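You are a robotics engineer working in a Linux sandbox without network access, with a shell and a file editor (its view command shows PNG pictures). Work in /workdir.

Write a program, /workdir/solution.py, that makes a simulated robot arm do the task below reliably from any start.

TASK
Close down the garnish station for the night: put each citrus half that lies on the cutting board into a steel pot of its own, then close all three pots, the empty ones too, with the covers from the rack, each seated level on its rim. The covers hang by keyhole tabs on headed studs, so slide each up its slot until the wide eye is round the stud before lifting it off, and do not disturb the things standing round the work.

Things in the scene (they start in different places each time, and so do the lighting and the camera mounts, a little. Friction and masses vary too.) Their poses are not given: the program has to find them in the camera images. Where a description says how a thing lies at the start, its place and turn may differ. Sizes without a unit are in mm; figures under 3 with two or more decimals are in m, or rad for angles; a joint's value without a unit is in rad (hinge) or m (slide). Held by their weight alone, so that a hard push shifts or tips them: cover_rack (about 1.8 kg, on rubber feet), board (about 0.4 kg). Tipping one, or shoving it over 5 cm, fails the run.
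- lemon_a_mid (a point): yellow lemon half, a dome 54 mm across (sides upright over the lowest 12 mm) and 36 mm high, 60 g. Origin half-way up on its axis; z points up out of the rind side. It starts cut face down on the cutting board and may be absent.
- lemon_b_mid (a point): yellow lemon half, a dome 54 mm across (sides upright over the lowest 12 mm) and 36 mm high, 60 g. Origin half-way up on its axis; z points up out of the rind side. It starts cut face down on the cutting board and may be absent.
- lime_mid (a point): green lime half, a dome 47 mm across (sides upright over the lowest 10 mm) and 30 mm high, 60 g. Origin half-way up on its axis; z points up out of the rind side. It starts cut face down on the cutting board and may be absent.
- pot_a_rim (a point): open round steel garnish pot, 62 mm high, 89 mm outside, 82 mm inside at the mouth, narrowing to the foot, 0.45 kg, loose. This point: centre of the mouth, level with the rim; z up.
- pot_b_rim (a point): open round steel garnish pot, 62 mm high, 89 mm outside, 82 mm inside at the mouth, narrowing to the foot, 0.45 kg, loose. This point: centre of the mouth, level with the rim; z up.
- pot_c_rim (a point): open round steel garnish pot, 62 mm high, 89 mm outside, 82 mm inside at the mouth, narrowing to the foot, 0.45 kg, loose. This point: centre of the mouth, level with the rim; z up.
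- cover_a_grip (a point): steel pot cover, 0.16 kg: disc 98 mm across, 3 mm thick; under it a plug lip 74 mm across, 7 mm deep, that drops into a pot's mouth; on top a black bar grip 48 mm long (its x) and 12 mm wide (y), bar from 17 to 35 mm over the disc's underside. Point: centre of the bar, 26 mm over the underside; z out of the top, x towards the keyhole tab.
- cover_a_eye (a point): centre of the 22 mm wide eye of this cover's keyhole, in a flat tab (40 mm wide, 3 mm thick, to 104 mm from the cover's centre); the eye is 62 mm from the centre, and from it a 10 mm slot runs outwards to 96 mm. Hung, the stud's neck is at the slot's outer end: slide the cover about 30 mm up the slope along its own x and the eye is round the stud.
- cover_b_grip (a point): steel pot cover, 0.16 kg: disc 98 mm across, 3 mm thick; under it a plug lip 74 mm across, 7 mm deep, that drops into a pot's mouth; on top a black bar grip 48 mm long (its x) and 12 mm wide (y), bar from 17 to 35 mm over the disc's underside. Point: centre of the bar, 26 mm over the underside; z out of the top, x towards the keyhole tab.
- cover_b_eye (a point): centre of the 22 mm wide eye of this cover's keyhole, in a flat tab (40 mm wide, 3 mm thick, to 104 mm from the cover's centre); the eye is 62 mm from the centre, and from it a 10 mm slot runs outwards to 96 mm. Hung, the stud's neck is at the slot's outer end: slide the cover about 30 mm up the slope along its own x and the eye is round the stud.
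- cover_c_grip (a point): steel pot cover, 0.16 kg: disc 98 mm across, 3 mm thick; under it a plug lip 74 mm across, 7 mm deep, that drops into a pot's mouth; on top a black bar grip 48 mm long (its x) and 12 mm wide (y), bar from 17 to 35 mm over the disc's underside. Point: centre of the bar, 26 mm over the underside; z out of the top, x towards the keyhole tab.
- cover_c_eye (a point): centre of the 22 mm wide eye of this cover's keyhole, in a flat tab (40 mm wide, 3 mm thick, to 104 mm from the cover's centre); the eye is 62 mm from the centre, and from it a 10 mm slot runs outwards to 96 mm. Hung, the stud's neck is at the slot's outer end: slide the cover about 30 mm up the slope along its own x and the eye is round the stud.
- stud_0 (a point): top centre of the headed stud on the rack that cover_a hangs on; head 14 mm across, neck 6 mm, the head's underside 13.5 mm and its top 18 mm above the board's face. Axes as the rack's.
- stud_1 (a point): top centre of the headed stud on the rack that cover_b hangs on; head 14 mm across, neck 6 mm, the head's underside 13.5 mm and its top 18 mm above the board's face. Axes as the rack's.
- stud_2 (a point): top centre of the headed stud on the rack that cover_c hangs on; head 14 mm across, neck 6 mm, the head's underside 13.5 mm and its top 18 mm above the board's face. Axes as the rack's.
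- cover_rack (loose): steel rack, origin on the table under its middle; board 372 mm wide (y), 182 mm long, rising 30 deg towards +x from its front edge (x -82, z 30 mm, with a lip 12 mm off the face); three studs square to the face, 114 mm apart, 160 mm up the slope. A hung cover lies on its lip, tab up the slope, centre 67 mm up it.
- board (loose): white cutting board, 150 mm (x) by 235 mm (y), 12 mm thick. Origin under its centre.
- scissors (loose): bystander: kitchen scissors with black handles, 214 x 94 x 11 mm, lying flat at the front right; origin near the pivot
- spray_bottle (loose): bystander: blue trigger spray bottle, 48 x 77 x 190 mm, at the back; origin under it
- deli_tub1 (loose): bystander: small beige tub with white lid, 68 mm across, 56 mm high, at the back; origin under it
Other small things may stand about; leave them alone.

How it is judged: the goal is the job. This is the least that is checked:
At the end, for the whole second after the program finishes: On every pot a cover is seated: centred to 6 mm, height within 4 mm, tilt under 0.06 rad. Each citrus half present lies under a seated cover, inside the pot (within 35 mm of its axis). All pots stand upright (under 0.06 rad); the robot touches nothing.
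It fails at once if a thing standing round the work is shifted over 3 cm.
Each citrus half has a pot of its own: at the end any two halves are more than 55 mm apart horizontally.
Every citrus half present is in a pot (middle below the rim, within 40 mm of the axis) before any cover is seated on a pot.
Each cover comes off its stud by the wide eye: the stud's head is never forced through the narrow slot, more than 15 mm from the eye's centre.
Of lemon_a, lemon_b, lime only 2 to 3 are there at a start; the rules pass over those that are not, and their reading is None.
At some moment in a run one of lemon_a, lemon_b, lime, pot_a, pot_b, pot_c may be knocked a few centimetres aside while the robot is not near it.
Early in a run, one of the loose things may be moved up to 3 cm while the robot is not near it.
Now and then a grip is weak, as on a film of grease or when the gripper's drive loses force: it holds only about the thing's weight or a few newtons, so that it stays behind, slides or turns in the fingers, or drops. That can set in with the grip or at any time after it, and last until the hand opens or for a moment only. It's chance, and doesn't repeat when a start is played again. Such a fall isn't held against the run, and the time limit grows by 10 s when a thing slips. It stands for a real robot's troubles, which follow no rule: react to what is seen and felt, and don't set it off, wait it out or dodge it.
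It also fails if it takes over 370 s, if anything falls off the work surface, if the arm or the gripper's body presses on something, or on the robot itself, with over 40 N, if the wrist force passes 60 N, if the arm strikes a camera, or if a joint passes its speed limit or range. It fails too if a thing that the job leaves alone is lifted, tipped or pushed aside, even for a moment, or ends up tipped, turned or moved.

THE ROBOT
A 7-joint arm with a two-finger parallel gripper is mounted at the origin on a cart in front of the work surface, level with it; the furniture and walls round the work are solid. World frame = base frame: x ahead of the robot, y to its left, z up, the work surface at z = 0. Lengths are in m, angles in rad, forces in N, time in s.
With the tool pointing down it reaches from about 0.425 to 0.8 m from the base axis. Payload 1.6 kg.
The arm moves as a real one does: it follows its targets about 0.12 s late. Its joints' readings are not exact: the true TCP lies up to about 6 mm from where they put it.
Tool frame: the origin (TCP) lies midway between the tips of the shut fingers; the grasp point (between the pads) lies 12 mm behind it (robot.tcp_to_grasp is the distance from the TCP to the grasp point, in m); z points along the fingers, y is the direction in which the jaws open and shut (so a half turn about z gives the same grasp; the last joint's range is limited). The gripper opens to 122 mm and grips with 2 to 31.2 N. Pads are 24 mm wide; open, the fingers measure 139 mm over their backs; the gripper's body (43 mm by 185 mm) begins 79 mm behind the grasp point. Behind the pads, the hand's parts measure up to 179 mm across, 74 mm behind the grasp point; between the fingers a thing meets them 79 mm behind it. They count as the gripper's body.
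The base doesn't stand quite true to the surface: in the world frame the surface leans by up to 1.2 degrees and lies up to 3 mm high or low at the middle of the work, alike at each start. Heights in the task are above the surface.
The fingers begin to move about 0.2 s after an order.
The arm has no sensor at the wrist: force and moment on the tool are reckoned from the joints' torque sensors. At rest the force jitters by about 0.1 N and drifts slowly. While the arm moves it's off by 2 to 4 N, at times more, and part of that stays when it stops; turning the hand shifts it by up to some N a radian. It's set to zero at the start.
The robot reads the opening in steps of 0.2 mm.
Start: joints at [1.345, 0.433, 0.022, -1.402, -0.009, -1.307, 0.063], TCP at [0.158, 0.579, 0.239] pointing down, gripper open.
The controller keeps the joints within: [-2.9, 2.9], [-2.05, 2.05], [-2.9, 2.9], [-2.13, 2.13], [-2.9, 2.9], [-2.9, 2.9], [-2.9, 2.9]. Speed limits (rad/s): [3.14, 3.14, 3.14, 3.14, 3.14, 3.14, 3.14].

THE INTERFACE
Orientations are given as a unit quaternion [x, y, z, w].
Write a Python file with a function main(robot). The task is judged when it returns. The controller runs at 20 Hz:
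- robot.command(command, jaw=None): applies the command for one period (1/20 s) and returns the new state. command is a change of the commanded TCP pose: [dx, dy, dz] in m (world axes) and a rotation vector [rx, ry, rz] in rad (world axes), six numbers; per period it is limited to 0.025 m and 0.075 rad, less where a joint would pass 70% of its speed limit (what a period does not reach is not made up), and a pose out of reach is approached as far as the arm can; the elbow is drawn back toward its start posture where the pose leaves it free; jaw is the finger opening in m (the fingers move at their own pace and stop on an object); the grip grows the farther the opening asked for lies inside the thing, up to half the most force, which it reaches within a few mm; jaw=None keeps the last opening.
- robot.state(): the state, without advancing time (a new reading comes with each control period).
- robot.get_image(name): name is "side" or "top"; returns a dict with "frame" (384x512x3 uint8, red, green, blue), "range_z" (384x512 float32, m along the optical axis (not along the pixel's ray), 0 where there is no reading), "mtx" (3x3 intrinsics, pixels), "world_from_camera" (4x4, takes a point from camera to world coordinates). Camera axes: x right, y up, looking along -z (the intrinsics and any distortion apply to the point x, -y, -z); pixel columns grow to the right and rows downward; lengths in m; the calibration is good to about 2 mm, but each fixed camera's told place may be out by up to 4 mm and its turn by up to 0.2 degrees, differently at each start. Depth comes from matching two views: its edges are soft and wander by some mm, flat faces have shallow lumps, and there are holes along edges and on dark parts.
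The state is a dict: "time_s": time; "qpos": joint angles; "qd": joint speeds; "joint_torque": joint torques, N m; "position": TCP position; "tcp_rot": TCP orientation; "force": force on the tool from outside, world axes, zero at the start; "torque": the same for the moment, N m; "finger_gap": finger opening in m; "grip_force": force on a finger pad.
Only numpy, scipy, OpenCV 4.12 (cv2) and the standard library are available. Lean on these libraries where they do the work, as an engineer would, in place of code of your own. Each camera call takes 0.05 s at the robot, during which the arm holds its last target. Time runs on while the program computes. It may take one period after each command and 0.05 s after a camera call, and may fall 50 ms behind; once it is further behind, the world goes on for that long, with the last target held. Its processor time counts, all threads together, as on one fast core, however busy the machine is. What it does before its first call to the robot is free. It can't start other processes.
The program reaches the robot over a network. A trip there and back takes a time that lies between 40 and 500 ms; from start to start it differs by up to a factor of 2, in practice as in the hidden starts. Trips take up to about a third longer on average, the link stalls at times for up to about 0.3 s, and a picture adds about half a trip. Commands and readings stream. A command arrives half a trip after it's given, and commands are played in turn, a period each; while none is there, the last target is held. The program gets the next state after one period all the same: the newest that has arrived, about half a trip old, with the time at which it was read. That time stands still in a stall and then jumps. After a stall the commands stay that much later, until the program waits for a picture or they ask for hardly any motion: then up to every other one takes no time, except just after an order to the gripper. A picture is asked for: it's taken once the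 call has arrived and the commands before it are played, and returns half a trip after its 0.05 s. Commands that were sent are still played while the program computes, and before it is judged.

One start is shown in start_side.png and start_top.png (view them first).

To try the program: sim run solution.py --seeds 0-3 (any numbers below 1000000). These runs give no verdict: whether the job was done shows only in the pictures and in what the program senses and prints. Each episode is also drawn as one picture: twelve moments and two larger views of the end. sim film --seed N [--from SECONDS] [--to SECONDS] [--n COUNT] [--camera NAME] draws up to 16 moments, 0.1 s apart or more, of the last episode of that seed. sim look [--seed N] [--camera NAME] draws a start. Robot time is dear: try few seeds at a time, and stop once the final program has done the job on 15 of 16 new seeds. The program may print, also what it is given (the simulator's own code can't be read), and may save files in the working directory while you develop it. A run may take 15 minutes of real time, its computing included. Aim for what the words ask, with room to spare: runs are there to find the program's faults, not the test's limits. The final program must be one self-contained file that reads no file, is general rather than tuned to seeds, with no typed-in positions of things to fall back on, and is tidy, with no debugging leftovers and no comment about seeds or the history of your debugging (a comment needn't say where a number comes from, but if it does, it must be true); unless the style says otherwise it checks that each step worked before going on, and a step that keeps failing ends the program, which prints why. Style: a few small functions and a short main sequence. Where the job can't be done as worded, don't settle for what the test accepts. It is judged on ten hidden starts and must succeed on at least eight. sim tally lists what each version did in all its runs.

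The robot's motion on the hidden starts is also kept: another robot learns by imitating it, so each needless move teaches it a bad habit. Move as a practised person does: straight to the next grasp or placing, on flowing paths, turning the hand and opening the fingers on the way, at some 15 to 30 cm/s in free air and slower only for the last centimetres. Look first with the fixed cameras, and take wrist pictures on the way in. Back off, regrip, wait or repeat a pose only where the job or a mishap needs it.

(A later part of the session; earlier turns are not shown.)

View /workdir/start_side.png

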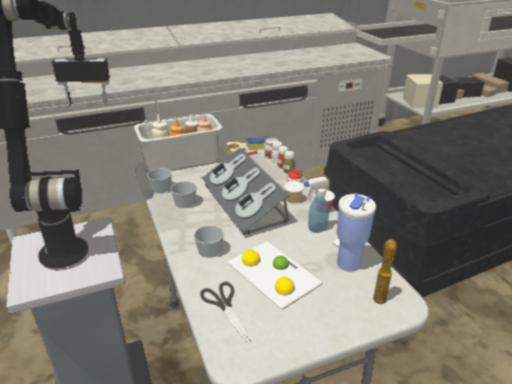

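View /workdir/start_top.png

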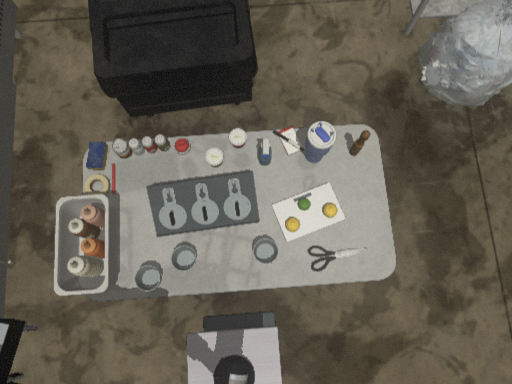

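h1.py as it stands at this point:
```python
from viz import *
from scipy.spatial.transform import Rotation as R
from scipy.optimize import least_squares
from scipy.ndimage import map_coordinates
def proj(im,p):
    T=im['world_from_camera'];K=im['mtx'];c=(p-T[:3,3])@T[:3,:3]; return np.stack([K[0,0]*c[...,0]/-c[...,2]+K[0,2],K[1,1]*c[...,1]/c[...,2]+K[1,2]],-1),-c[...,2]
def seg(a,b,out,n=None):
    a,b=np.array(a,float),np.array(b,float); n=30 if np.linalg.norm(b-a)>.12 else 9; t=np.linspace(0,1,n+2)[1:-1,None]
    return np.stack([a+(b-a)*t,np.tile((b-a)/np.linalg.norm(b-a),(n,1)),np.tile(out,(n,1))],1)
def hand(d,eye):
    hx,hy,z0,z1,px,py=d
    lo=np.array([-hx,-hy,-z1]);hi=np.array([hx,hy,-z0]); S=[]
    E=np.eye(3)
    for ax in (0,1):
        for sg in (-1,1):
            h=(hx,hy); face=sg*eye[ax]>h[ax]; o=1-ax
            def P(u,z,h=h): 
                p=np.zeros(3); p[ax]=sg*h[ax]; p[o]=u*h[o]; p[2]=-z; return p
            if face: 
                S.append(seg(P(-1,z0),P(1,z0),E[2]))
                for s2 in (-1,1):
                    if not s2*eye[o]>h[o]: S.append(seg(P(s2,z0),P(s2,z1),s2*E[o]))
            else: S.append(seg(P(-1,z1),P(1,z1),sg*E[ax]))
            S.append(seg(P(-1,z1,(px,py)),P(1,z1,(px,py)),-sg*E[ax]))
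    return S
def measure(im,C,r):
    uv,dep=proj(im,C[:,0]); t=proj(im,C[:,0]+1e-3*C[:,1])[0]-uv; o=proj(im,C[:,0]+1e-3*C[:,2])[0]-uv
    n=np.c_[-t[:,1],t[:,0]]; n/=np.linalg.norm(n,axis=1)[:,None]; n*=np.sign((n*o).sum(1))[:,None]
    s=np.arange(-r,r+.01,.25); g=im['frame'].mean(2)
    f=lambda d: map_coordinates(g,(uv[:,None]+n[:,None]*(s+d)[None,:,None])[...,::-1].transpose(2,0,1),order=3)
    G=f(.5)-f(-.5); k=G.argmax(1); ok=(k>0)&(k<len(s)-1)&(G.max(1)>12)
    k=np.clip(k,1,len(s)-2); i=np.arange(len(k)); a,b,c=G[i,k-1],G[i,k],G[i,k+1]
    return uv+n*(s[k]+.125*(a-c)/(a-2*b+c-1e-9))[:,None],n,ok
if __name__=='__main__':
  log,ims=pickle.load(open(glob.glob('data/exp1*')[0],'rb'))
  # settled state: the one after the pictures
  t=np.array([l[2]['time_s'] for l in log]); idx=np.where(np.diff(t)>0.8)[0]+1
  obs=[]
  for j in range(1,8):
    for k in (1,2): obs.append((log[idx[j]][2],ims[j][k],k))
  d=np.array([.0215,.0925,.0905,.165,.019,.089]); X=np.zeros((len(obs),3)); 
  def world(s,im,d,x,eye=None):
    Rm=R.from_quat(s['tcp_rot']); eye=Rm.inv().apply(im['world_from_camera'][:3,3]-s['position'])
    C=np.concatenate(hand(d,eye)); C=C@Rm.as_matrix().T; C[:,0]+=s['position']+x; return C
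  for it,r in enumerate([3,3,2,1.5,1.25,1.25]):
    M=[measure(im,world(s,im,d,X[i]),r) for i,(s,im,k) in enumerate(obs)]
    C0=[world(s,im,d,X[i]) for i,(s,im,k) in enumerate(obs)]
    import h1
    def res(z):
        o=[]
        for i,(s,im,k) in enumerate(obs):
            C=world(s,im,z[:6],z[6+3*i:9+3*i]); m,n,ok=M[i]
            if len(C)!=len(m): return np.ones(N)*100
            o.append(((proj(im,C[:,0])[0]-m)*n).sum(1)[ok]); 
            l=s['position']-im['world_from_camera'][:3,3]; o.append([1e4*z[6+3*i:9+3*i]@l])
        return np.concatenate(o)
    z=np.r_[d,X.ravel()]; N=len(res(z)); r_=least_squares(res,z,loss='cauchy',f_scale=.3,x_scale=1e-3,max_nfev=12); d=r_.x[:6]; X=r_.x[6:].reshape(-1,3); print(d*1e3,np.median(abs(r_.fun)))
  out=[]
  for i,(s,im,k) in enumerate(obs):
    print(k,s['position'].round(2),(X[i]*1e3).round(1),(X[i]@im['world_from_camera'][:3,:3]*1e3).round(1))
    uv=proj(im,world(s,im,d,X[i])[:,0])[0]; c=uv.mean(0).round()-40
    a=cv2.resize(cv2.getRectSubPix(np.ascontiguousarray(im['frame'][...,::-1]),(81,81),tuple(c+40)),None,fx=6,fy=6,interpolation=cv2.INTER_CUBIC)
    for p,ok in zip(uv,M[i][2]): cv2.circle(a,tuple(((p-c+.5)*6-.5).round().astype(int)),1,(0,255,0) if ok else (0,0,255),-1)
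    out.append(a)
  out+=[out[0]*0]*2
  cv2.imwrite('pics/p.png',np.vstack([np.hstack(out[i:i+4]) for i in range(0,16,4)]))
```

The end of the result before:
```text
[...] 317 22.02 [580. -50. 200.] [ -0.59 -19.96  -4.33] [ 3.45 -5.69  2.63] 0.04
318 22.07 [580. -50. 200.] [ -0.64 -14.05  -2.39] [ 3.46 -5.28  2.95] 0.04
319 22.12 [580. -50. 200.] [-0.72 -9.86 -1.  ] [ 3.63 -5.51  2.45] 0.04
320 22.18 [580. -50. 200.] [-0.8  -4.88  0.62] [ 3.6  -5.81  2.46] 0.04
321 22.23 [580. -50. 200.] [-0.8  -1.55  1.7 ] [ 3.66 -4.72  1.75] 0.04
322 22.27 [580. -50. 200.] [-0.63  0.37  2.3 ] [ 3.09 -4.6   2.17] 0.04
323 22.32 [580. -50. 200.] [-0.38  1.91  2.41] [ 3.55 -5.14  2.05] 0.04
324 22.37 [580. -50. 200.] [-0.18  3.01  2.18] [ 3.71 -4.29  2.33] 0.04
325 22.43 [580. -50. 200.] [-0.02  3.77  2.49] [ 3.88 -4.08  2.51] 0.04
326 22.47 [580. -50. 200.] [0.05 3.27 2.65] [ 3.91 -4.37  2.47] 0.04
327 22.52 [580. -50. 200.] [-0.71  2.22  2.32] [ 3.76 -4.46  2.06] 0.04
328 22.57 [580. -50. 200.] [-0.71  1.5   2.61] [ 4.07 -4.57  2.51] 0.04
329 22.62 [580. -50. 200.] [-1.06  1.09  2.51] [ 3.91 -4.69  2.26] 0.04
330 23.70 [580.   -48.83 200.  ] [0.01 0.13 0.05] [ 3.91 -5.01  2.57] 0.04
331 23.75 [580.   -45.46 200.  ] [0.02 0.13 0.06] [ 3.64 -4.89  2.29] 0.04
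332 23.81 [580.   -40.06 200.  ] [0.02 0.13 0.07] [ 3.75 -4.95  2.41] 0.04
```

```bash
cd /workdir; cat > part1.py <<'E'
"""Close down the garnish station: citrus halves into the pots, covers from the rack onto them.

Things are found roughly by depth and colour, then exactly by fitting their known outlines to
the edges in both fixed cameras. The hand's body is fitted in the same way in every picture,
which corrects the cameras' poses into the frame of the arm's own readings.
Poses are 4x4 matrices; lengths are in m.
"""
from collections import namedtuple
from itertools import product

import cv2
import numpy as np
from scipy import ndimage
from scipy.optimize import least_squares
from scipy.spatial.transform import Rotation

cv2.setNumThreads(1)

PERIOD = 0.05
REACH = (0.33, 0.82)                    # ring round the base in which things are looked for
TRIES = 4

POT_HEIGHT, POT_MOUTH, POT_FLOOR = 0.062, 0.041, 0.0335      # the last two are inner radii
BAR_HEIGHT, BAR_WIDTH, PLUG_DEPTH = 0.026, 0.012, 0.007
EYE = 0.062                             # from a cover's centre to the centre of its eye
SLOPE = np.radians(30)
STUD_PITCH, STUD_UP, HUNG_UP = 0.114, 0.160, 0.067
FINGER_THICKNESS, FINGER_WIDTH = 0.0085, 0.024

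Citrus = namedtuple("Citrus", "radius height upright hues")
LEMON = Citrus(0.027, 0.036, 0.012, (20, 33))
LIME = Citrus(0.0235, 0.030, 0.010, (34, 60))


class Failure(Exception):
    """A step keeps failing."""


# ---------------------------------------------------------------- geometry

def pose(x=0.0, y=0.0, z=0.0, rx=0.0, ry=0.0, rz=0.0):
    """Pose from a position and a rotation vector."""
    matrix = np.eye(4)
    matrix[:3, :3] = cv2.Rodrigues(np.array([rx, ry, rz], float))[0]
    matrix[:3, 3] = x, y, z
    return matrix


def place(frame, points):
    return points @ frame[:3, :3].T + frame[:3, 3]


def local(frame, points):
    return (points - frame[:3, 3]) @ frame[:3, :3]


def relative(frame, other):
    return np.linalg.solve(frame, other)


def apart(a, b):
    """Horizontal distance between two poses."""
    return np.linalg.norm(a[:2, 3] - b[:2, 3])


def heading(frame):
    return np.arctan2(frame[1, 0], frame[0, 0])


def span(half, step):
    return np.arange(-round(half / step), round(half / step) + 1) * step


def moves(x=(0,), y=(0,), z=(0,), rx=(0,), ry=(0,), rz=(0,)):
    """All combinations of the given shifts and turns, as an array of poses."""
    grid = np.array(list(product(x, y, z, rx, ry, rz)), float)
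    result = np.tile(np.eye(4), (len(grid), 1, 1))
    result[:, :3, :3] = Rotation.from_rotvec(grid[:, 3:]).as_matrix()
    result[:, :3, 3] = grid[:, :3]
    return result


def in_reach(points):
    radius = np.hypot(points[..., 0], points[..., 1])
    return (radius > REACH[0]) & (radius < REACH[1]) & (points[..., 0] > REACH[0])


def fit_plane(points, tolerance):
    """Coefficients of z = a x + b y + c, heedless of points far off the plane."""
    design = np.c_[points[:, :2], np.ones(len(points))]
    return least_squares(lambda c: design @ c - points[:, 2], [0, 0, np.median(points[:, 2])],
                         jac=lambda c: design.copy(), loss="cauchy", f_scale=tolerance).x


def on_plane(plane, x, y, height=0.0, yaw=0.0):
    """Pose standing square on a plane, `height` above it at (x, y)."""
    normal = np.array([-plane[0], -plane[1], 1.0])
    frame = pose(x, y, plane @ (x, y, 1) + height)
    frame[:3, :3] = Rotation.align_vectors([normal], [[0, 0, 1]])[0].as_matrix()
    return frame @ pose(rz=yaw)


# ---------------------------------------------------------------- outlines
# A shape maps the camera's position in a thing's own frame to the outline seen from there:
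# one row per sample, holding the point, a second point along the outline, a third on its
# brighter side, and the kind of feature.

STEP, RIDGE, EITHER = 0, 1, 2           # dark to bright; a bright line; a step either way


def outline(corners, centre, bright_inside, kind=STEP):
    """Samples along a chain of corners that runs round `centre`."""
    along = np.r_[0, np.cumsum(np.linalg.norm(np.diff(corners, axis=0), axis=1))]
    stops = np.arange(0.002, along[-1], 0.004)
    points, ahead = (np.stack([np.interp(s, along, c) for c in corners.T], 1)
                     for s in (stops, stops + 1e-4))
    bright = points + (centre - points) * (0.01 if bright_inside else -0.01)
    return np.c_[points, ahead, bright, np.full(len(points), kind)]


def placed_outline(frame, rows):
    return np.c_[place(frame, rows[:, :9].reshape(-1, 3)).reshape(-1, 9), rows[:, 9]]


def silhouette(vertices, eye, bright_inside):
    """Outline of the convex body that the vertices span."""
    centre = vertices.mean(0)
    axes = np.linalg.svd((centre - eye)[None])[2]
    rays = (vertices - eye) @ axes.T
    hull = cv2.convexHull(np.float32(rays[:, 1:] / rays[:, :1]), returnPoints=False).ravel()
    return outline(vertices[np.r_[hull, hull[0]]], centre, bright_inside)


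def arc(radius, z, middle=0.0, half=np.pi):
    angles = middle + np.linspace(-half, half, 37)
    return np.c_[radius * np.cos(angles), radius * np.sin(angles), np.full(len(angles), z)]


def box(half_x, half_y, low, high):
    return np.array(list(product((-half_x, half_x), (-half_y, half_y), (low, high))))


def hand_shape(eye):
    """The gripper's black body and the light plate on its back, in the hand's frame."""
    plate = box(0.0187, 0.0861, 0.172, 0.172)[[0, 2, 6, 4, 0]]
    return np.r_[silhouette(box(0.0215, 0.0925, 0.099, 0.172), eye, False),
                 outline(plate, plate[:4].mean(0), True)]


def pot_shape(eye):
    """From above, the inner edge of the rim; from the side, the near rim and the flanks."""
    towards, centre = np.arctan2(eye[1], eye[0]), np.zeros(3)
    lean = np.hypot(eye[0], eye[1]) / eye[2]
    if lean < 0.6:
        wall_shows = np.arccos(np.clip(-0.06 / max(lean, 1e-3), -1, 1))
        return outline(arc(POT_MOUTH, 0, towards + np.pi, wall_shows), centre, False)
    parts = [outline(arc(0.0428, 0, towards, 1.1), centre, False, RIDGE)]
    for side in (-1, 1):
        flank = np.array([[0, side * 0.0422, -0.006], [0, side * 0.0375, -0.045]])
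        parts.append(outline(place(pose(rz=towards), flank), centre, False))
    return np.vstack(parts)


def citrus_shape(kind):
    rises = np.linspace(0, np.pi / 2, 7)
    foot = -kind.height / 2
    rings = [arc(kind.radius * np.cos(a),
                 foot + kind.upright + (kind.height - kind.upright) * np.sin(a)) for a in rises]
    vertices = np.vstack([arc(kind.radius, foot), *rings])
    return lambda eye: silhouette(vertices, eye, True)


def cover_shape(eye, kind=STEP):
    """Disc, tab and bar; the origin is the centre of the disc's underside."""
    top = 0.003
    tab = np.array([[0.048, -0.02, top], [0.098, -0.02, top], [0.104, -0.014, top],
                    [0.104, 0.014, top], [0.098, 0.02, top], [0.048, 0.02, top]])
    bar = silhouette(box(0.024, BAR_WIDTH / 2, 0.017, 0.035), eye, False)
    return np.r_[outline(arc(0.049, top, np.pi, 2.65), np.array([0, 0, top]), True, kind),
                 outline(tab, np.array([EYE, 0, top]), True, kind), bar]


def free_cover_shape(eye):
    """A cover away from the dark rack, where its surroundings may be the brighter."""
    return cover_shape(eye, EITHER)


def on_rack(slot, up):
    """Pose in the rack's frame of a cover lying on the face, `up` the slope below a stud."""
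    return pose(x=-0.082, z=0.030, ry=-SLOPE) @ pose(up, (slot - 1) * STUD_PITCH, PLUG_DEPTH)


def rack_shape(slots):
    frames = [on_rack(slot, HUNG_UP) for slot in slots]
    return lambda eye: np.vstack([placed_outline(f, cover_shape(local(f, eye))) for f in frames])


# ---------------------------------------------------------------- cameras

Edges = namedtuple("Edges", "camera points pixels normals")     # points in the thing's frame
EDGE_NOISE = 1.5                        # pixels; generous, since neighbouring edges err alike


def misfit(edges, frame):
    """How far, in pixels, measured edges lie from the outline of a thing at `frame`."""
    pixels = edges.camera.project(place(frame, edges.points))[0]
    return ((pixels - edges.pixels) * edges.normals).sum(1)


def adjust(residuals, start, sigma, softness):
    """Six pose parameters that explain edges, given their prior spread about zero."""
    sigma = np.array(sigma)
    weights = 1 / np.hypot(1, residuals(start) / softness) / EDGE_NOISE
    return sigma * least_squares(lambda v: np.r_[weights * residuals(v * sigma), v],
                                 start / sigma, method="lm", diff_step=None, max_nfev=14).x


class Camera:
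    """A fixed camera whose told pose is corrected by sightings of the hand."""

    def __init__(self, image):
        self.mtx = image["mtx"]
        self.told = self.frame = image["world_from_camera"]
        self.correction = np.zeros(6)
        self.sightings = []

    def project(self, points):
        """Pixels and depths of world points."""
        seen = local(self.frame, points) * (1, -1, -1)
        return (seen / seen[..., 2:]) @ self.mtx[:2].T, seen[..., 2]

    def calibrate(self, view, hand):
        def residuals(correction):
            self.frame = self.told @ pose(*correction)
            return np.concatenate([misfit(*s) for s in self.sightings + [(edges, hand)]])

        for reach in (3.5, 2.5, 1.5, 1.25):
            edges = view.edges(hand_shape, hand, reach)[0]
            self.correction = adjust(residuals, self.correction, [0.004] * 3 + [0.003] * 3,
                                     reach / 3)
            self.frame = self.told @ pose(*self.correction)
        self.sightings.append((edges, hand))


class View:
    """One picture, in linear light so that blur does not shift its edges."""
    LINEAR = np.float32((np.arange(256) / 255) ** 2.2)

    def __init__(self, camera, image):
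        self.camera, self.rgb, self.depth = camera, image["frame"], image["range_z"]
        red, green, blue = cv2.split(cv2.LUT(self.rgb, self.LINEAR))
        self.grey = cv2.GaussianBlur((red + green + blue) / 3, (3, 3), 0.6)
        self.colour = cv2.GaussianBlur(np.maximum(green - 1.2 * blue, 0), (3, 3), 0.6)
        self.nearest = cv2.erode(np.where(self.depth > 0, self.depth, np.float32(9)), None)

    def points(self, mask):
        """World points of the masked pixels that have a depth."""
        rows, columns = np.nonzero(mask & (self.depth > 0))
        rays = np.c_[columns, rows, np.ones(len(rows))] @ np.linalg.inv(self.camera.mtx).T
        return place(self.camera.frame, rays * (1, -1, -1) * self.depth[rows, columns, None])

    def hides(self, points):
        """Whether something stands well in front of each point."""
        pixels, depth = self.camera.project(points)
        return sample(self.nearest, pixels[None], cv2.INTER_NEAREST)[0] < depth - 0.085

    def trace(self, shape, frame, offsets=np.eye(4)):
        """A shape's outline, its pixels and its normals, which point to the brighter side."""
        rows = shape(local(frame, self.camera.frame[:3, 3]))
        rows = rows[~self.hides(place(frame, rows[:, :3]))] if offsets.ndim == 2 else rows
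        frames = frame @ offsets
        world = rows[:, :9].reshape(-1, 3) @ frames[..., :3, :3].swapaxes(-1, -2)
        pixels = self.camera.project(world + frames[..., None, :3, 3])[0]
        at, ahead, bright = pixels[..., 0::3, :], pixels[..., 1::3, :], pixels[..., 2::3, :]
        normals = (ahead - at)[..., ::-1] * (1, -1)
        normals *= (np.sign(((bright - at) * normals).sum(-1))
                    / (np.linalg.norm(normals, axis=-1) + 1e-12))[..., None]
        return rows, at, normals

    def contrast(self, channel, kinds, pixels, normals):
        """Strength of the expected feature at each pixel, and the brightness there."""
        image, gap = getattr(self, channel), np.where(kinds == RIDGE, 1.5, 0.6)[:, None]
        dark, middle, bright = (sample(image, pixels + s * gap * normals) for s in (-1, 0, 1))
        step = np.where(kinds == EITHER, abs(bright - dark), bright - dark)
        return np.where(kinds == RIDGE, middle - (dark + bright) / 2, step), middle + 0.02

    def scores(self, shape, frame, offsets, channel):
        """For each offset of `frame`, how well the outline lies on edges, from 0 to 1."""
        rows, pixels, normals = self.trace(shape, frame, offsets)
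        strength, level = self.contrast(channel, rows[:, 9], pixels, normals)
        strength = np.maximum(strength, 0)
        return (strength / (strength + 0.2 * level)).mean(1)

    def edges(self, shape, frame, reach, channel="grey"):
        """The edges within `reach` pixels of the outline, and how many samples are in sight."""
        rows, pixels, normals = self.trace(shape, frame)
        if not len(rows):
            return Edges(self.camera, rows[:, :3], pixels, normals), 0
        steps = span(reach, 0.25)
        strength, level = self.contrast(channel, rows[:, 9],
                                        pixels + steps[:, None, None] * normals, normals)
        peak, each = strength.argmax(0), np.arange(len(rows))
        found = (peak > 0) & (peak < len(steps) - 1) & ((strength / level)[peak, each] > 0.07)
        pixels = pixels + steps[peak, None] * normals
        return Edges(self.camera, rows[found, :3], pixels[found], normals[found]), len(rows)


def sample(image, pixels, method=cv2.INTER_CUBIC):
    return cv2.remap(image, np.float32(pixels), None, method, borderMode=cv2.BORDER_REPLICATE)


class Thing:
    """A rigid thing with a known outline, and the edges measured since it last moved."""

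    def __init__(self, shape, frame, sigma, channel="grey"):
        self.shape, self.frame, self.sigma, self.channel = shape, frame, sigma, channel
        self.evidence = []

    def support(self, views):
        """Share of the outline in sight that lies on an edge; None if too little is in sight."""
        found = [v.edges(self.shape, self.frame, 1.25, self.channel) for v in views]
        in_sight = sum(count for _, count in found)
        close = sum((abs(misfit(edges, self.frame)) < 0.7).sum() for edges, _ in found)
        return close / in_sight if in_sight >= 20 else None

    def search(self, views, offsets):
        """Jump to the offset that suits the pictures best."""
        scores = sum(v.scores(self.shape, self.frame, offsets, self.channel) for v in views)
        self.frame = self.frame @ offsets[scores.argmax()]

    def refine(self, views, prior=None):
        """Fit the pose to the old and the new edges, within `sigma` of the prior pose."""
        def residuals(change):
            frame = prior @ pose(*change)
            return np.concatenate([misfit(edges, frame) for edges in self.evidence + fresh])

        prior = self.frame if prior is None else prior
        change = np.zeros(6)
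        for reach in (2.5, 1.75, 1.25, 1.25):
            fresh = [v.edges(self.shape, self.frame, reach, self.channel)[0] for v in views]
            change = adjust(residuals, change, self.sigma, reach / 3)
            self.frame = prior @ pose(*change)
        self.evidence += fresh
E
cat > t1.py <<'E'
from part1 import *
import pickle,glob,time
np.set_printoptions(precision=1,suppress=True,linewidth=170)
def draw(v,things,size=(330,200),org=None,k=4):
    if org is None:
        org=(v.camera.project(things[0].frame[:3,3])[0]-np.array(size)/2).round().astype(int)
    org=np.array(org)
    a=cv2.resize(cv2.getRectSubPix(np.ascontiguousarray(v.rgb[...,::-1]),size,tuple(map(float,org+(np.array(size)-1)/2))),None,fx=k,fy=k,interpolation=cv2.INTER_CUBIC)
    for t in things:
        for p in v.trace(t.shape,t.frame)[1]: cv2.circle(a,tuple(((p-org+.5)*k-.5).round().astype(int)),1,(0,0,255),-1)
    return a
if __name__=='__main__':
  out=[]
  for i,f in enumerate(sorted(glob.glob('data/cap*'))):
    s,ims=pickle.load(open(f,'rb')); t0=time.time()
    views=[View(Camera(im),im) for n,im in ims[:2]]
    cl=[v.points(v.depth>0) for v in views]; cl=[c[in_reach(c)&(c[:,2]>-0.03)&(c[:,2]<0.3)] for c in cl]
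    pl=[fit_plane(c[c[:,2]<0.03][::10],0.003) for c in cl]; table=np.mean(pl,0)
    print(i,'plane',[np.r_[p[:2],p@(0.5,0,1)]*1e3 for p in pl])
    W=np.vstack(cl); h=W[:,2]-np.c_[W[:,:2],np.ones(len(W))]@table
    m=(h>0.03)&(h<0.07)
    H,xe,ye=np.histogram2d(W[m,0],W[m,1],[np.arange(0.25,0.9,0.004),np.arange(-0.8,0.8,0.004)])
    g=np.hypot(*np.mgrid[-16:17,-16:17])*4; k=(abs(g-40)<6)*1.-(g<28)*1.5-((g>52)&(g<64))*1.
    S=cv2.filter2D(np.minimum(H,1),-1,k); pots=[]
    for j in range(6):
        a,b=np.unravel_index(S.argmax(),S.shape); sc=S.max(); S[max(a-18,0):a+18,max(b-18,0):b+18]=-1e3
        p=Thing(pot_shape,on_plane(table,xe[a]+.002,ye[b]+.002,POT_HEIGHT),[.02,.02,.01,1e-5,1e-5,1e-5]); p.search(views,moves(span(.012,.003),span(.012,.003),span(.006,.003))); p.refine(views)
        print('   ',p.frame[:3,3]*1e3,'dz %.1f'%((p.frame[2,3]-table@(*p.frame[:2,3],1)-POT_HEIGHT)*1e3),sc,[round(p.support([v]) or -1,2) for v in views],[np.median(misfit(e,p.frame)).round(2) for e in p.evidence]); pots.append(p)
    print(time.time()-t0)
    for p in pots[:3]:
      for v in views: out.append(draw(v,[p],(40,40),k=5))
  cv2.imwrite('pics/p.png',np.vstack([np.hstack(out[i:i+8]) for i in range(0,64,8)]))
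E
OMP_NUM_THREADS=1 python3 t1.py 2>&1 | cut -c1-150
```

View /workdir/pics/p.png

```text
numpy/_core/fromnumeric.py:3860: RuntimeWarning: Mean o
  return _methods._mean(a, axis=axis, dtype=dtype,
numpy/_core/_methods.py:144: RuntimeWarning: invalid va
  ret = ret.dtype.type(ret / rcount)
0 plane [array([-16.7,   0.2,   1.6]), array([-12.3,  -0.3,   1.8])]
    [ 432.  -137.8   57.5] dz -7.2 123.99999999999997 [np.float64(0.93), np.float64(0.34)] [np.float64(0.14), np.float64(0.26)]
    [448.5  60.8  56.9] dz -7.6 66.5 [np.float64(1.0), np.float64(0.34)] [np.float64(0.21), np.float64(0.26)]
    [413.8 314.   57.3] dz -7.6 56.999999999999986 [np.float64(0.97), np.float64(0.39)] [np.float64(0.01), np.float64(0.02)]
    [ 796.8 -133.5   48.6] dz -10.8 47.999999999999986 [np.float64(0.27), np.float64(0.3)] [np.float64(0.24), np.float64(-0.09)]
    [581.2 421.3  59.9] dz -2.6 47.99999999999997 [-1, np.float64(0.2)] [np.float64(-0.2), np.float64(0.02)]
    [ 763.7 -349.7   67.5] dz 7.6 29.99999999999998 [-1, np.float64(0.23)] [np.float64(-0.2), np.float64(0.03)]
0.8137834072113037
1 plane [array([-20.3,  -5.5,   2.8]), array([-17.7,  -4.3,  -4.7])]
    [463.2 -67.4  61. ] dz -1.1 111.99999999999997 [np.float64(0.95), np.float64(0.73)] [np.float64(-0.02), np.float64(0.0)]
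    [463.1  58.5  60.5] dz -1.0 93.5 [np.float64(0.95), np.float64(0.77)] [np.float64(-0.0), np.float64(0.01)]
    [535.9 278.2  57. ] dz -2.0 71.49999999999999 [np.float64(1.0), np.float64(0.7)] [np.float64(0.02), np.float64(-0.03)]
    [850.5  -7.9  48.2] dz -6.2 45.0 [np.float64(0.2), np.float64(0.29)] [np.float64(-0.12), np.float64(0.04)]
    [588.1 424.2  50.8] dz -6.5 37.0 [-1, np.float64(0.16)] [np.float64(-0.03), np.float64(0.01)]
    [ 808.1 -200.5   56.5] dz 0.4 35.499999999999986 [np.float64(0.63), np.float64(0.22)] [np.float64(-0.22), np.float64(-0.41)]
0.6281774044036865
2 plane [array([-16. ,  -0. ,   7.1]), array([-11.7,   3.4,   2.5])]
    [ 416.7 -127.9   65.5] dz -2.2 123.49999999999997 [np.float64(0.91), np.float64(0.75)] [np.float64(-0.0), np.float64(-0.02)]
    [430.4  52.8  66.9] dz -0.9 82.99999999999997 [np.float64(1.0), np.float64(0.7)] [np.float64(0.0), np.float64(-0.01)]
    [446.  209.   66.8] dz -1.0 58.99999999999996 [np.float64(1.0), np.float64(0.5)] [np.float64(-0.12), np.float64(0.24)]
    [ 811.7 -197.3   58.7] dz -3.5 33.0 [np.float64(0.7), -1] [np.float64(-0.1), np.float64(-0.74)]
    [ 759.8 -344.7   60.9] dz -1.7 29.000000000000007 [-1, np.float64(0.16)] [np.float64(0.15), np.float64(-0.58)]
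    [484.2 514.   74.7] dz 6.9 25.5 [np.float64(0.17), -1] [np.float64(-0.34), np.float64(nan)]
0.38484764099121094
3 plane [array([-18.4,  -1. ,  10.7]), array([-17.1,   4.8,  -0.2])]
    [422.9 -94.   61. ] dz -7.5 103.49999999999999 [np.float64(0.83), np.float64(0.68)] [np.float64(-0.17), np.float64(0.09)]
    [417.9 101.4  61.7] dz -7.2 88.0 [np.float64(1.0), np.float64(0.52)] [np.float64(0.0), np.float64(0.02)]
    [376.3 260.7  62.4] dz -7.5 68.49999999999999 [np.float64(1.0), np.float64(0.43)] [np.float64(0.01), np.float64(0.24)]
    [ 763.2 -340.2   53.9] dz -8.1 32.0 [-1, np.float64(0.27)] [np.float64(0.1), np.float64(-0.02)]
    [364.9 447.1  76.8] dz 6.3 26.499999999999993 [np.float64(0.21), -1] [np.float64(-0.1), np.float64(nan)]
    [497.4 415.3  65.3] dz -2.8 22.500000000000007 [np.float64(0.16), -1] [np.float64(0.05), np.float64(nan)]
0.4442770481109619
4 plane [array([-14.1,  -1.6,   0.1]), array([-19.7,   4.4,   0.6])]
    [457.7 -77.7  64.6] dz 1.7 85.5 [np.float64(0.24), np.float64(0.68)] [np.float64(-0.08), np.float64(-0.07)]
    [455.2 312.8  63.5] dz 0.0 74.99999999999996 [np.float64(0.94), np.float64(0.27)] [np.float64(-0.13), np.float64(0.01)]
    [422.1 131.7  65.4] dz 1.6 60.99999999999998 [np.float64(0.23), np.float64(0.86)] [np.float64(-0.02), np.float64(-0.04)]
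    [377.6 441.1  68.4] dz 3.4 40.99999999999997 [np.float64(0.51), -1] [np.float64(-0.18), np.float64(nan)]
    [ 758.  -342.    59.2] dz 1.7 33.999999999999986 [-1, np.float64(0.3)] [np.float64(-0.06), np.float64(-0.02)]
    [568.3 422.4  61.4] dz -0.4 26.99999999999998 [np.float64(0.09), np.float64(0.23)] [np.float64(-0.33), np.float64(-0.12)]
0.3259155750274658
5 plane [array([-19.4,  -1.1,   3.4]), array([-18.5,  -2.5,  -0.7])]
    [418.8 106.   57.9] dz -6.9 111.0 [np.float64(0.98), np.float64(0.73)] [np.float64(0.04), np.float64(-0.02)]
    [490.9 -79.9  57.6] dz -6.1 104.99999999999997 [np.float64(1.0), np.float64(0.68)] [np.float64(0.21), np.float64(0.05)]
    [379.  314.9  58.6] dz -6.6 59.499999999999986 [np.float64(1.0), np.float64(0.68)] [np.float64(-0.01), np.float64(-0.01)]
    [585.8 411.3  57.8] dz -3.3 40.999999999999986 [np.float64(0.24), np.float64(0.16)] [np.float64(0.02), np.float64(0.04)]
    [ 761.7 -369.8   58.6] dz -0.5 36.999999999999986 [-1, np.float64(0.2)] [np.float64(-0.02), np.float64(0.09)]
    [408.9 473.7  62.2] dz -2.0 28.99999999999997 [-1, -1] [np.float64(-0.18), np.float64(nan)]
0.33067989349365234
6 plane [array([-18.3,  -2.6,   9.8]), array([-14.8,  -0.3,   2.2])]
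    [ 458.3 -104.7   58.3] dz -10.6 127.99999999999997 [np.float64(0.9), np.float64(0.68)] [np.float64(0.0), np.float64(-0.03)]
    [430.2 138.6  57.8] dz -11.1 85.49999999999997 [np.float64(0.95), np.float64(0.66)] [np.float64(0.0), np.float64(-0.01)]
    [446.3 288.4  57.1] dz -11.4 79.49999999999997 [np.float64(0.94), np.float64(0.59)] [np.float64(0.01), np.float64(0.02)]
    [562.9 409.8  60.2] dz -6.2 50.99999999999997 [np.float64(0.42), -1] [np.float64(0.02), np.float64(nan)]
    [ 805.  -192.1   59.4] dz -3.9 41.999999999999986 [np.float64(0.55), np.float64(0.43)] [np.float64(-0.03), np.float64(-0.2)]
    [ 768.9 -353.1   68.5] dz 4.5 36.999999999999986 [-1, np.float64(0.18)] [np.float64(-0.03), np.float64(-0.02)]
0.33357667922973633
7 plane [array([-11. ,  -2.4,   3.3]), array([-17.4,   2. ,   0.3])]
    [ 418.9 -165.3   66. ] dz 1.0 110.49999999999994 [np.float64(1.0), np.float64(0.75)] [np.float64(0.01), np.float64(0.01)]
    [482.   43.7  65.8] dz 1.7 89.99999999999997 [np.float64(0.82), np.float64(0.75)] [np.float64(-0.01), np.float64(-0.0)]
    [471.6 161.5  65.7] dz 1.5 60.5 [np.float64(0.97), np.float64(0.8)] [np.float64(-0.23), np.float64(-0.24)]
    [355.3 444.1  71.5] dz 5.7 37.499999999999986 [np.float64(0.08), np.float64(0.18)] [np.float64(-0.25), np.float64(-0.23)]
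    [ 758.3 -343.3   53.2] dz -7.0 30.999999999999993 [-1, np.float64(0.16)] [np.float64(0.19), np.float64(-0.3)]
    [569.2 414.9  55.3] dz -7.5 29.99999999999998 [np.float64(0.27), np.float64(0.11)] [np.float64(0.24), np.float64(-0.56)]
0.36681246757507324
8 plane [array([-17.5,  -2.2,  -6.8]), array([-15.7,   1.1,   3.8])]
    [ 406.6 -190.5   67.9] dz 5.7 83.49999999999997 [np.float64(0.61), np.float64(0.59)] [np.float64(0.49), np.float64(0.19)]
    [471.   69.   68.6] dz 7.7 67.99999999999997 [np.float64(1.0), np.float64(0.32)] [np.float64(0.03), np.float64(0.17)]
    [462.2 212.   66.9] dz 5.9 63.49999999999996 [np.float64(0.86), np.float64(0.43)] [np.float64(0.01), np.float64(-0.1)]
    [569.6 417.7  50.7] dz -8.4 45.0 [np.float64(0.2), np.float64(0.23)] [np.float64(0.14), np.float64(-0.16)]
    [849.5  25.7  51.3] dz -3.3 38.0 [np.float64(0.17), np.float64(0.61)] [np.float64(-0.14), np.float64(-0.15)]
    [ 796.2 -201.2   58.9] dz 3.3 33.49999999999999 [np.float64(0.44), np.float64(0.17)] [np.float64(-0.04), np.float64(-0.88)]
0.38379549980163574
9 plane [array([-23.5,  -2. ,  -1.8]), array([-18.5,   0.6,  -0.8])]
    [ 433.3 -173.7   60.6] dz -1.6 109.49999999999997 [np.float64(1.0), np.float64(0.7)] [np.float64(0.01), np.float64(-0.03)]
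    [423.7  78.3  59.9] dz -2.3 84.49999999999996 [np.float64(1.0), np.float64(0.7)] [np.float64(-0.0), np.float64(-0.01)]
    [478.5 265.2  57.9] dz -3.0 72.49999999999997 [np.float64(1.0), np.float64(0.86)] [np.float64(-0.01), np.float64(-0.24)]
    [572.1 414.3  58.4] dz -0.5 49.99999999999997 [np.float64(0.22), np.float64(0.11)] [np.float64(0.3), np.float64(0.03)]
    [495.7 496.7  58.2] dz -2.3 34.0 [np.float64(0.12), -1] [np.float64(0.4), np.float64(nan)]
    [368.7 373.8  59.9] dz -3.2 31.999999999999993 [np.float64(0.22), np.float64(0.02)] [np.float64(-0.02), np.float64(-0.4)]
0.37523865699768066
10 plane [array([-12.8,   0.5,   0. ]), array([-13.3,   0.2,  -3.8])]
    [ 410.3 -132.5   61.9] dz 0.6 128.99999999999994 [np.float64(0.92), np.float64(0.7)] [np.float64(-0.2), np.float64(0.0)]
    [450.5 115.1  60.6] dz -0.2 76.99999999999997 [np.float64(0.95), np.float64(0.43)] [np.float64(-0.17), np.float64(0.29)]
    [394.8 296.3  61.8] dz 0.2 66.49999999999997 [np.float64(1.0), np.float64(0.39)] [np.float64(0.04), np.float64(-0.01)]
    [ 758.2 -342.9   63.6] dz 7.0 34.0 [-1, np.float64(0.34)] [np.float64(-0.12), np.float64(-0.22)]
    [568.  501.   56.4] dz -3.0 25.999999999999996 [-1, -1] [np.float64(nan), np.float64(nan)]
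    [670.3 -16.7  48.6] dz -9.3 19.999999999999993 [np.float64(0.43), np.float64(0.09)] [np.float64(-0.14), np.float64(-0.24)]
0.3285865783691406
11 plane [array([-16.4,  -4.6,   6.9]), array([-19.1,   2.4,   1.7])]
    [471.3 -40.3  66.2] dz -0.7 99.49999999999999 [np.float64(1.0), np.float64(0.77)] [np.float64(0.02), np.float64(-0.0)]
    [457.9 129.5  66.1] dz -0.8 70.99999999999999 [np.float64(1.0), np.float64(0.77)] [np.float64(0.13), np.float64(-0.02)]
    [503.6 308.9  65. ] dz -0.9 62.5 [np.float64(1.0), np.float64(0.68)] [np.float64(0.0), np.float64(-0.01)]
    [578.7 415.3  58. ] dz -6.4 48.99999999999998 [np.float64(0.09), np.float64(0.23)] [np.float64(-0.4), np.float64(-0.1)]
    [ 762.8 -348.4   65.4] dz 3.4 31.000000000000004 [-1, np.float64(0.2)] [np.float64(-0.11), np.float64(-0.14)]
    [407.8 469.   61.7] dz -5.8 25.499999999999982 [-1, -1] [np.float64(0.0), np.float64(nan)]
0.3498721122741699
12 plane [array([-17.5,   3.4,  -1. ]), array([-18.6,   4.6,   4.7])]
    [ 395.1 -213.6   67.7] dz 2.8 110.49999999999994 [np.float64(0.98), np.float64(0.61)] [np.float64(0.01), np.float64(-0.08)]
    [437.5 -37.4  67.6] dz 2.8 83.0 [np.float64(0.98), np.float64(0.68)] [np.float64(0.22), np.float64(-0.22)]
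    [439.8 249.8  67.2] dz 1.3 63.999999999999986 [np.float64(0.89), np.float64(0.66)] [np.float64(-0.2), np.float64(-0.25)]
    [581.2 425.7  58.4] dz -5.7 54.0 [-1, np.float64(0.11)] [np.float64(0.02), np.float64(0.01)]
    [ 755.2 -340.    51.7] dz -6.2 39.999999999999986 [-1, np.float64(0.16)] [np.float64(0.61), np.float64(-0.14)]
    [480.9 513.5  70.1] dz 3.9 23.0 [np.float64(0.14), -1] [np.float64(-0.21), np.float64(nan)]
0.34699392318725586
13 plane [array([-13.7,  -1.7,  -3.5]), array([-14.1,   0.1,  -3.7])]
    [462.1  66.3  63.3] dz 4.4 79.99999999999999 [np.float64(1.0), np.float64(0.73)] [np.float64(-0.19), np.float64(0.01)]
    [450.2 226.9  63.8] dz 4.9 60.49999999999997 [np.float64(0.97), np.float64(0.7)] [np.float64(-0.02), np.float64(-0.0)]
    [478.5 -73.   62.7] dz 4.0 48.5 [np.float64(0.91), np.float64(0.77)] [np.float64(-0.24), np.float64(-0.02)]
    [ 761.4 -348.2   58.6] dz 3.5 33.999999999999986 [-1, np.float64(0.27)] [np.float64(0.28), np.float64(0.24)]
    [558.4 378.5  51.4] dz -5.9 29.000000000000004 [np.float64(0.2), np.float64(0.18)] [np.float64(-0.31), np.float64(-0.01)]
    [472.2 377.   52.5] dz -6.0 22.999999999999993 [np.float64(0.15), np.float64(0.07)] [np.float64(0.22), np.float64(0.01)]
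0.505016565322876
14 plane [array([-16.9,  -2.4,  -5.8]), array([-14.8,   4.6,   2.3])]
    [ 437.7 -183.4   61. ] dz -0.0 78.49999999999997 [np.float64(0.95), np.float64(0.64)] [np.float64(0.02), np.float64(0.02)]
    [444.   16.   60.8] dz -0.3 55.999999999999986 [np.float64(0.95), np.float64(0.68)] [np.float64(0.01), np.float64(-0.0)]
    [438.1 201.7  61.5] dz 0.0 51.999999999999986 [np.float64(0.97), np.float64(0.77)] [np.float64(-0.01), np.float64(-0.22)]
    [ 803.  -197.7   54.5] dz -0.8 39.5 [np.float64(0.62), np.float64(0.28)] [np.float64(-0.01), np.float64(-0.14)]
    [ 762.2 -356.8   61.2] dz 5.5 33.99999999999999 [-1, np.float64(0.09)] [np.float64(-0.19), np.float64(0.24)]
    [514.5 443.1  67.3] dz 6.8 30.99999999999998 [np.float64(0.5), -1] [np.float64(-0.11), np.float64(nan)]
0.40777158737182617
15 plane [array([-14.6,  -0.5,   0.5]), array([-12.8,   1.4,  -1.5])]
    [ 406.  -155.3   63.1] dz 0.3 126.99999999999997 [np.float64(0.54), np.float64(0.7)] [np.float64(-0.21), np.float64(0.02)]
    [437.7  -7.9  63.2] dz 0.8 80.49999999999997 [np.float64(0.76), np.float64(0.73)] [np.float64(-0.44), np.float64(-0.01)]
    [412.9 258.3  62.3] dz -0.5 61.5 [np.float64(0.89), np.float64(0.61)] [np.float64(-0.18), np.float64(0.0)]
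    [577.  423.2  50.8] dz -9.8 46.99999999999999 [-1, np.float64(0.11)] [np.float64(0.74), np.float64(-0.24)]
    [ 760.5 -348.1   51.2] dz -6.6 29.999999999999986 [-1, np.float64(0.16)] [np.float64(0.26), np.float64(0.12)]
    [ 802.1 -180.4   51.7] dz -5.6 26.499999999999993 [np.float64(0.26), np.float64(0.35)] [np.float64(0.06), np.float64(-0.12)]
0.32947587966918945
```

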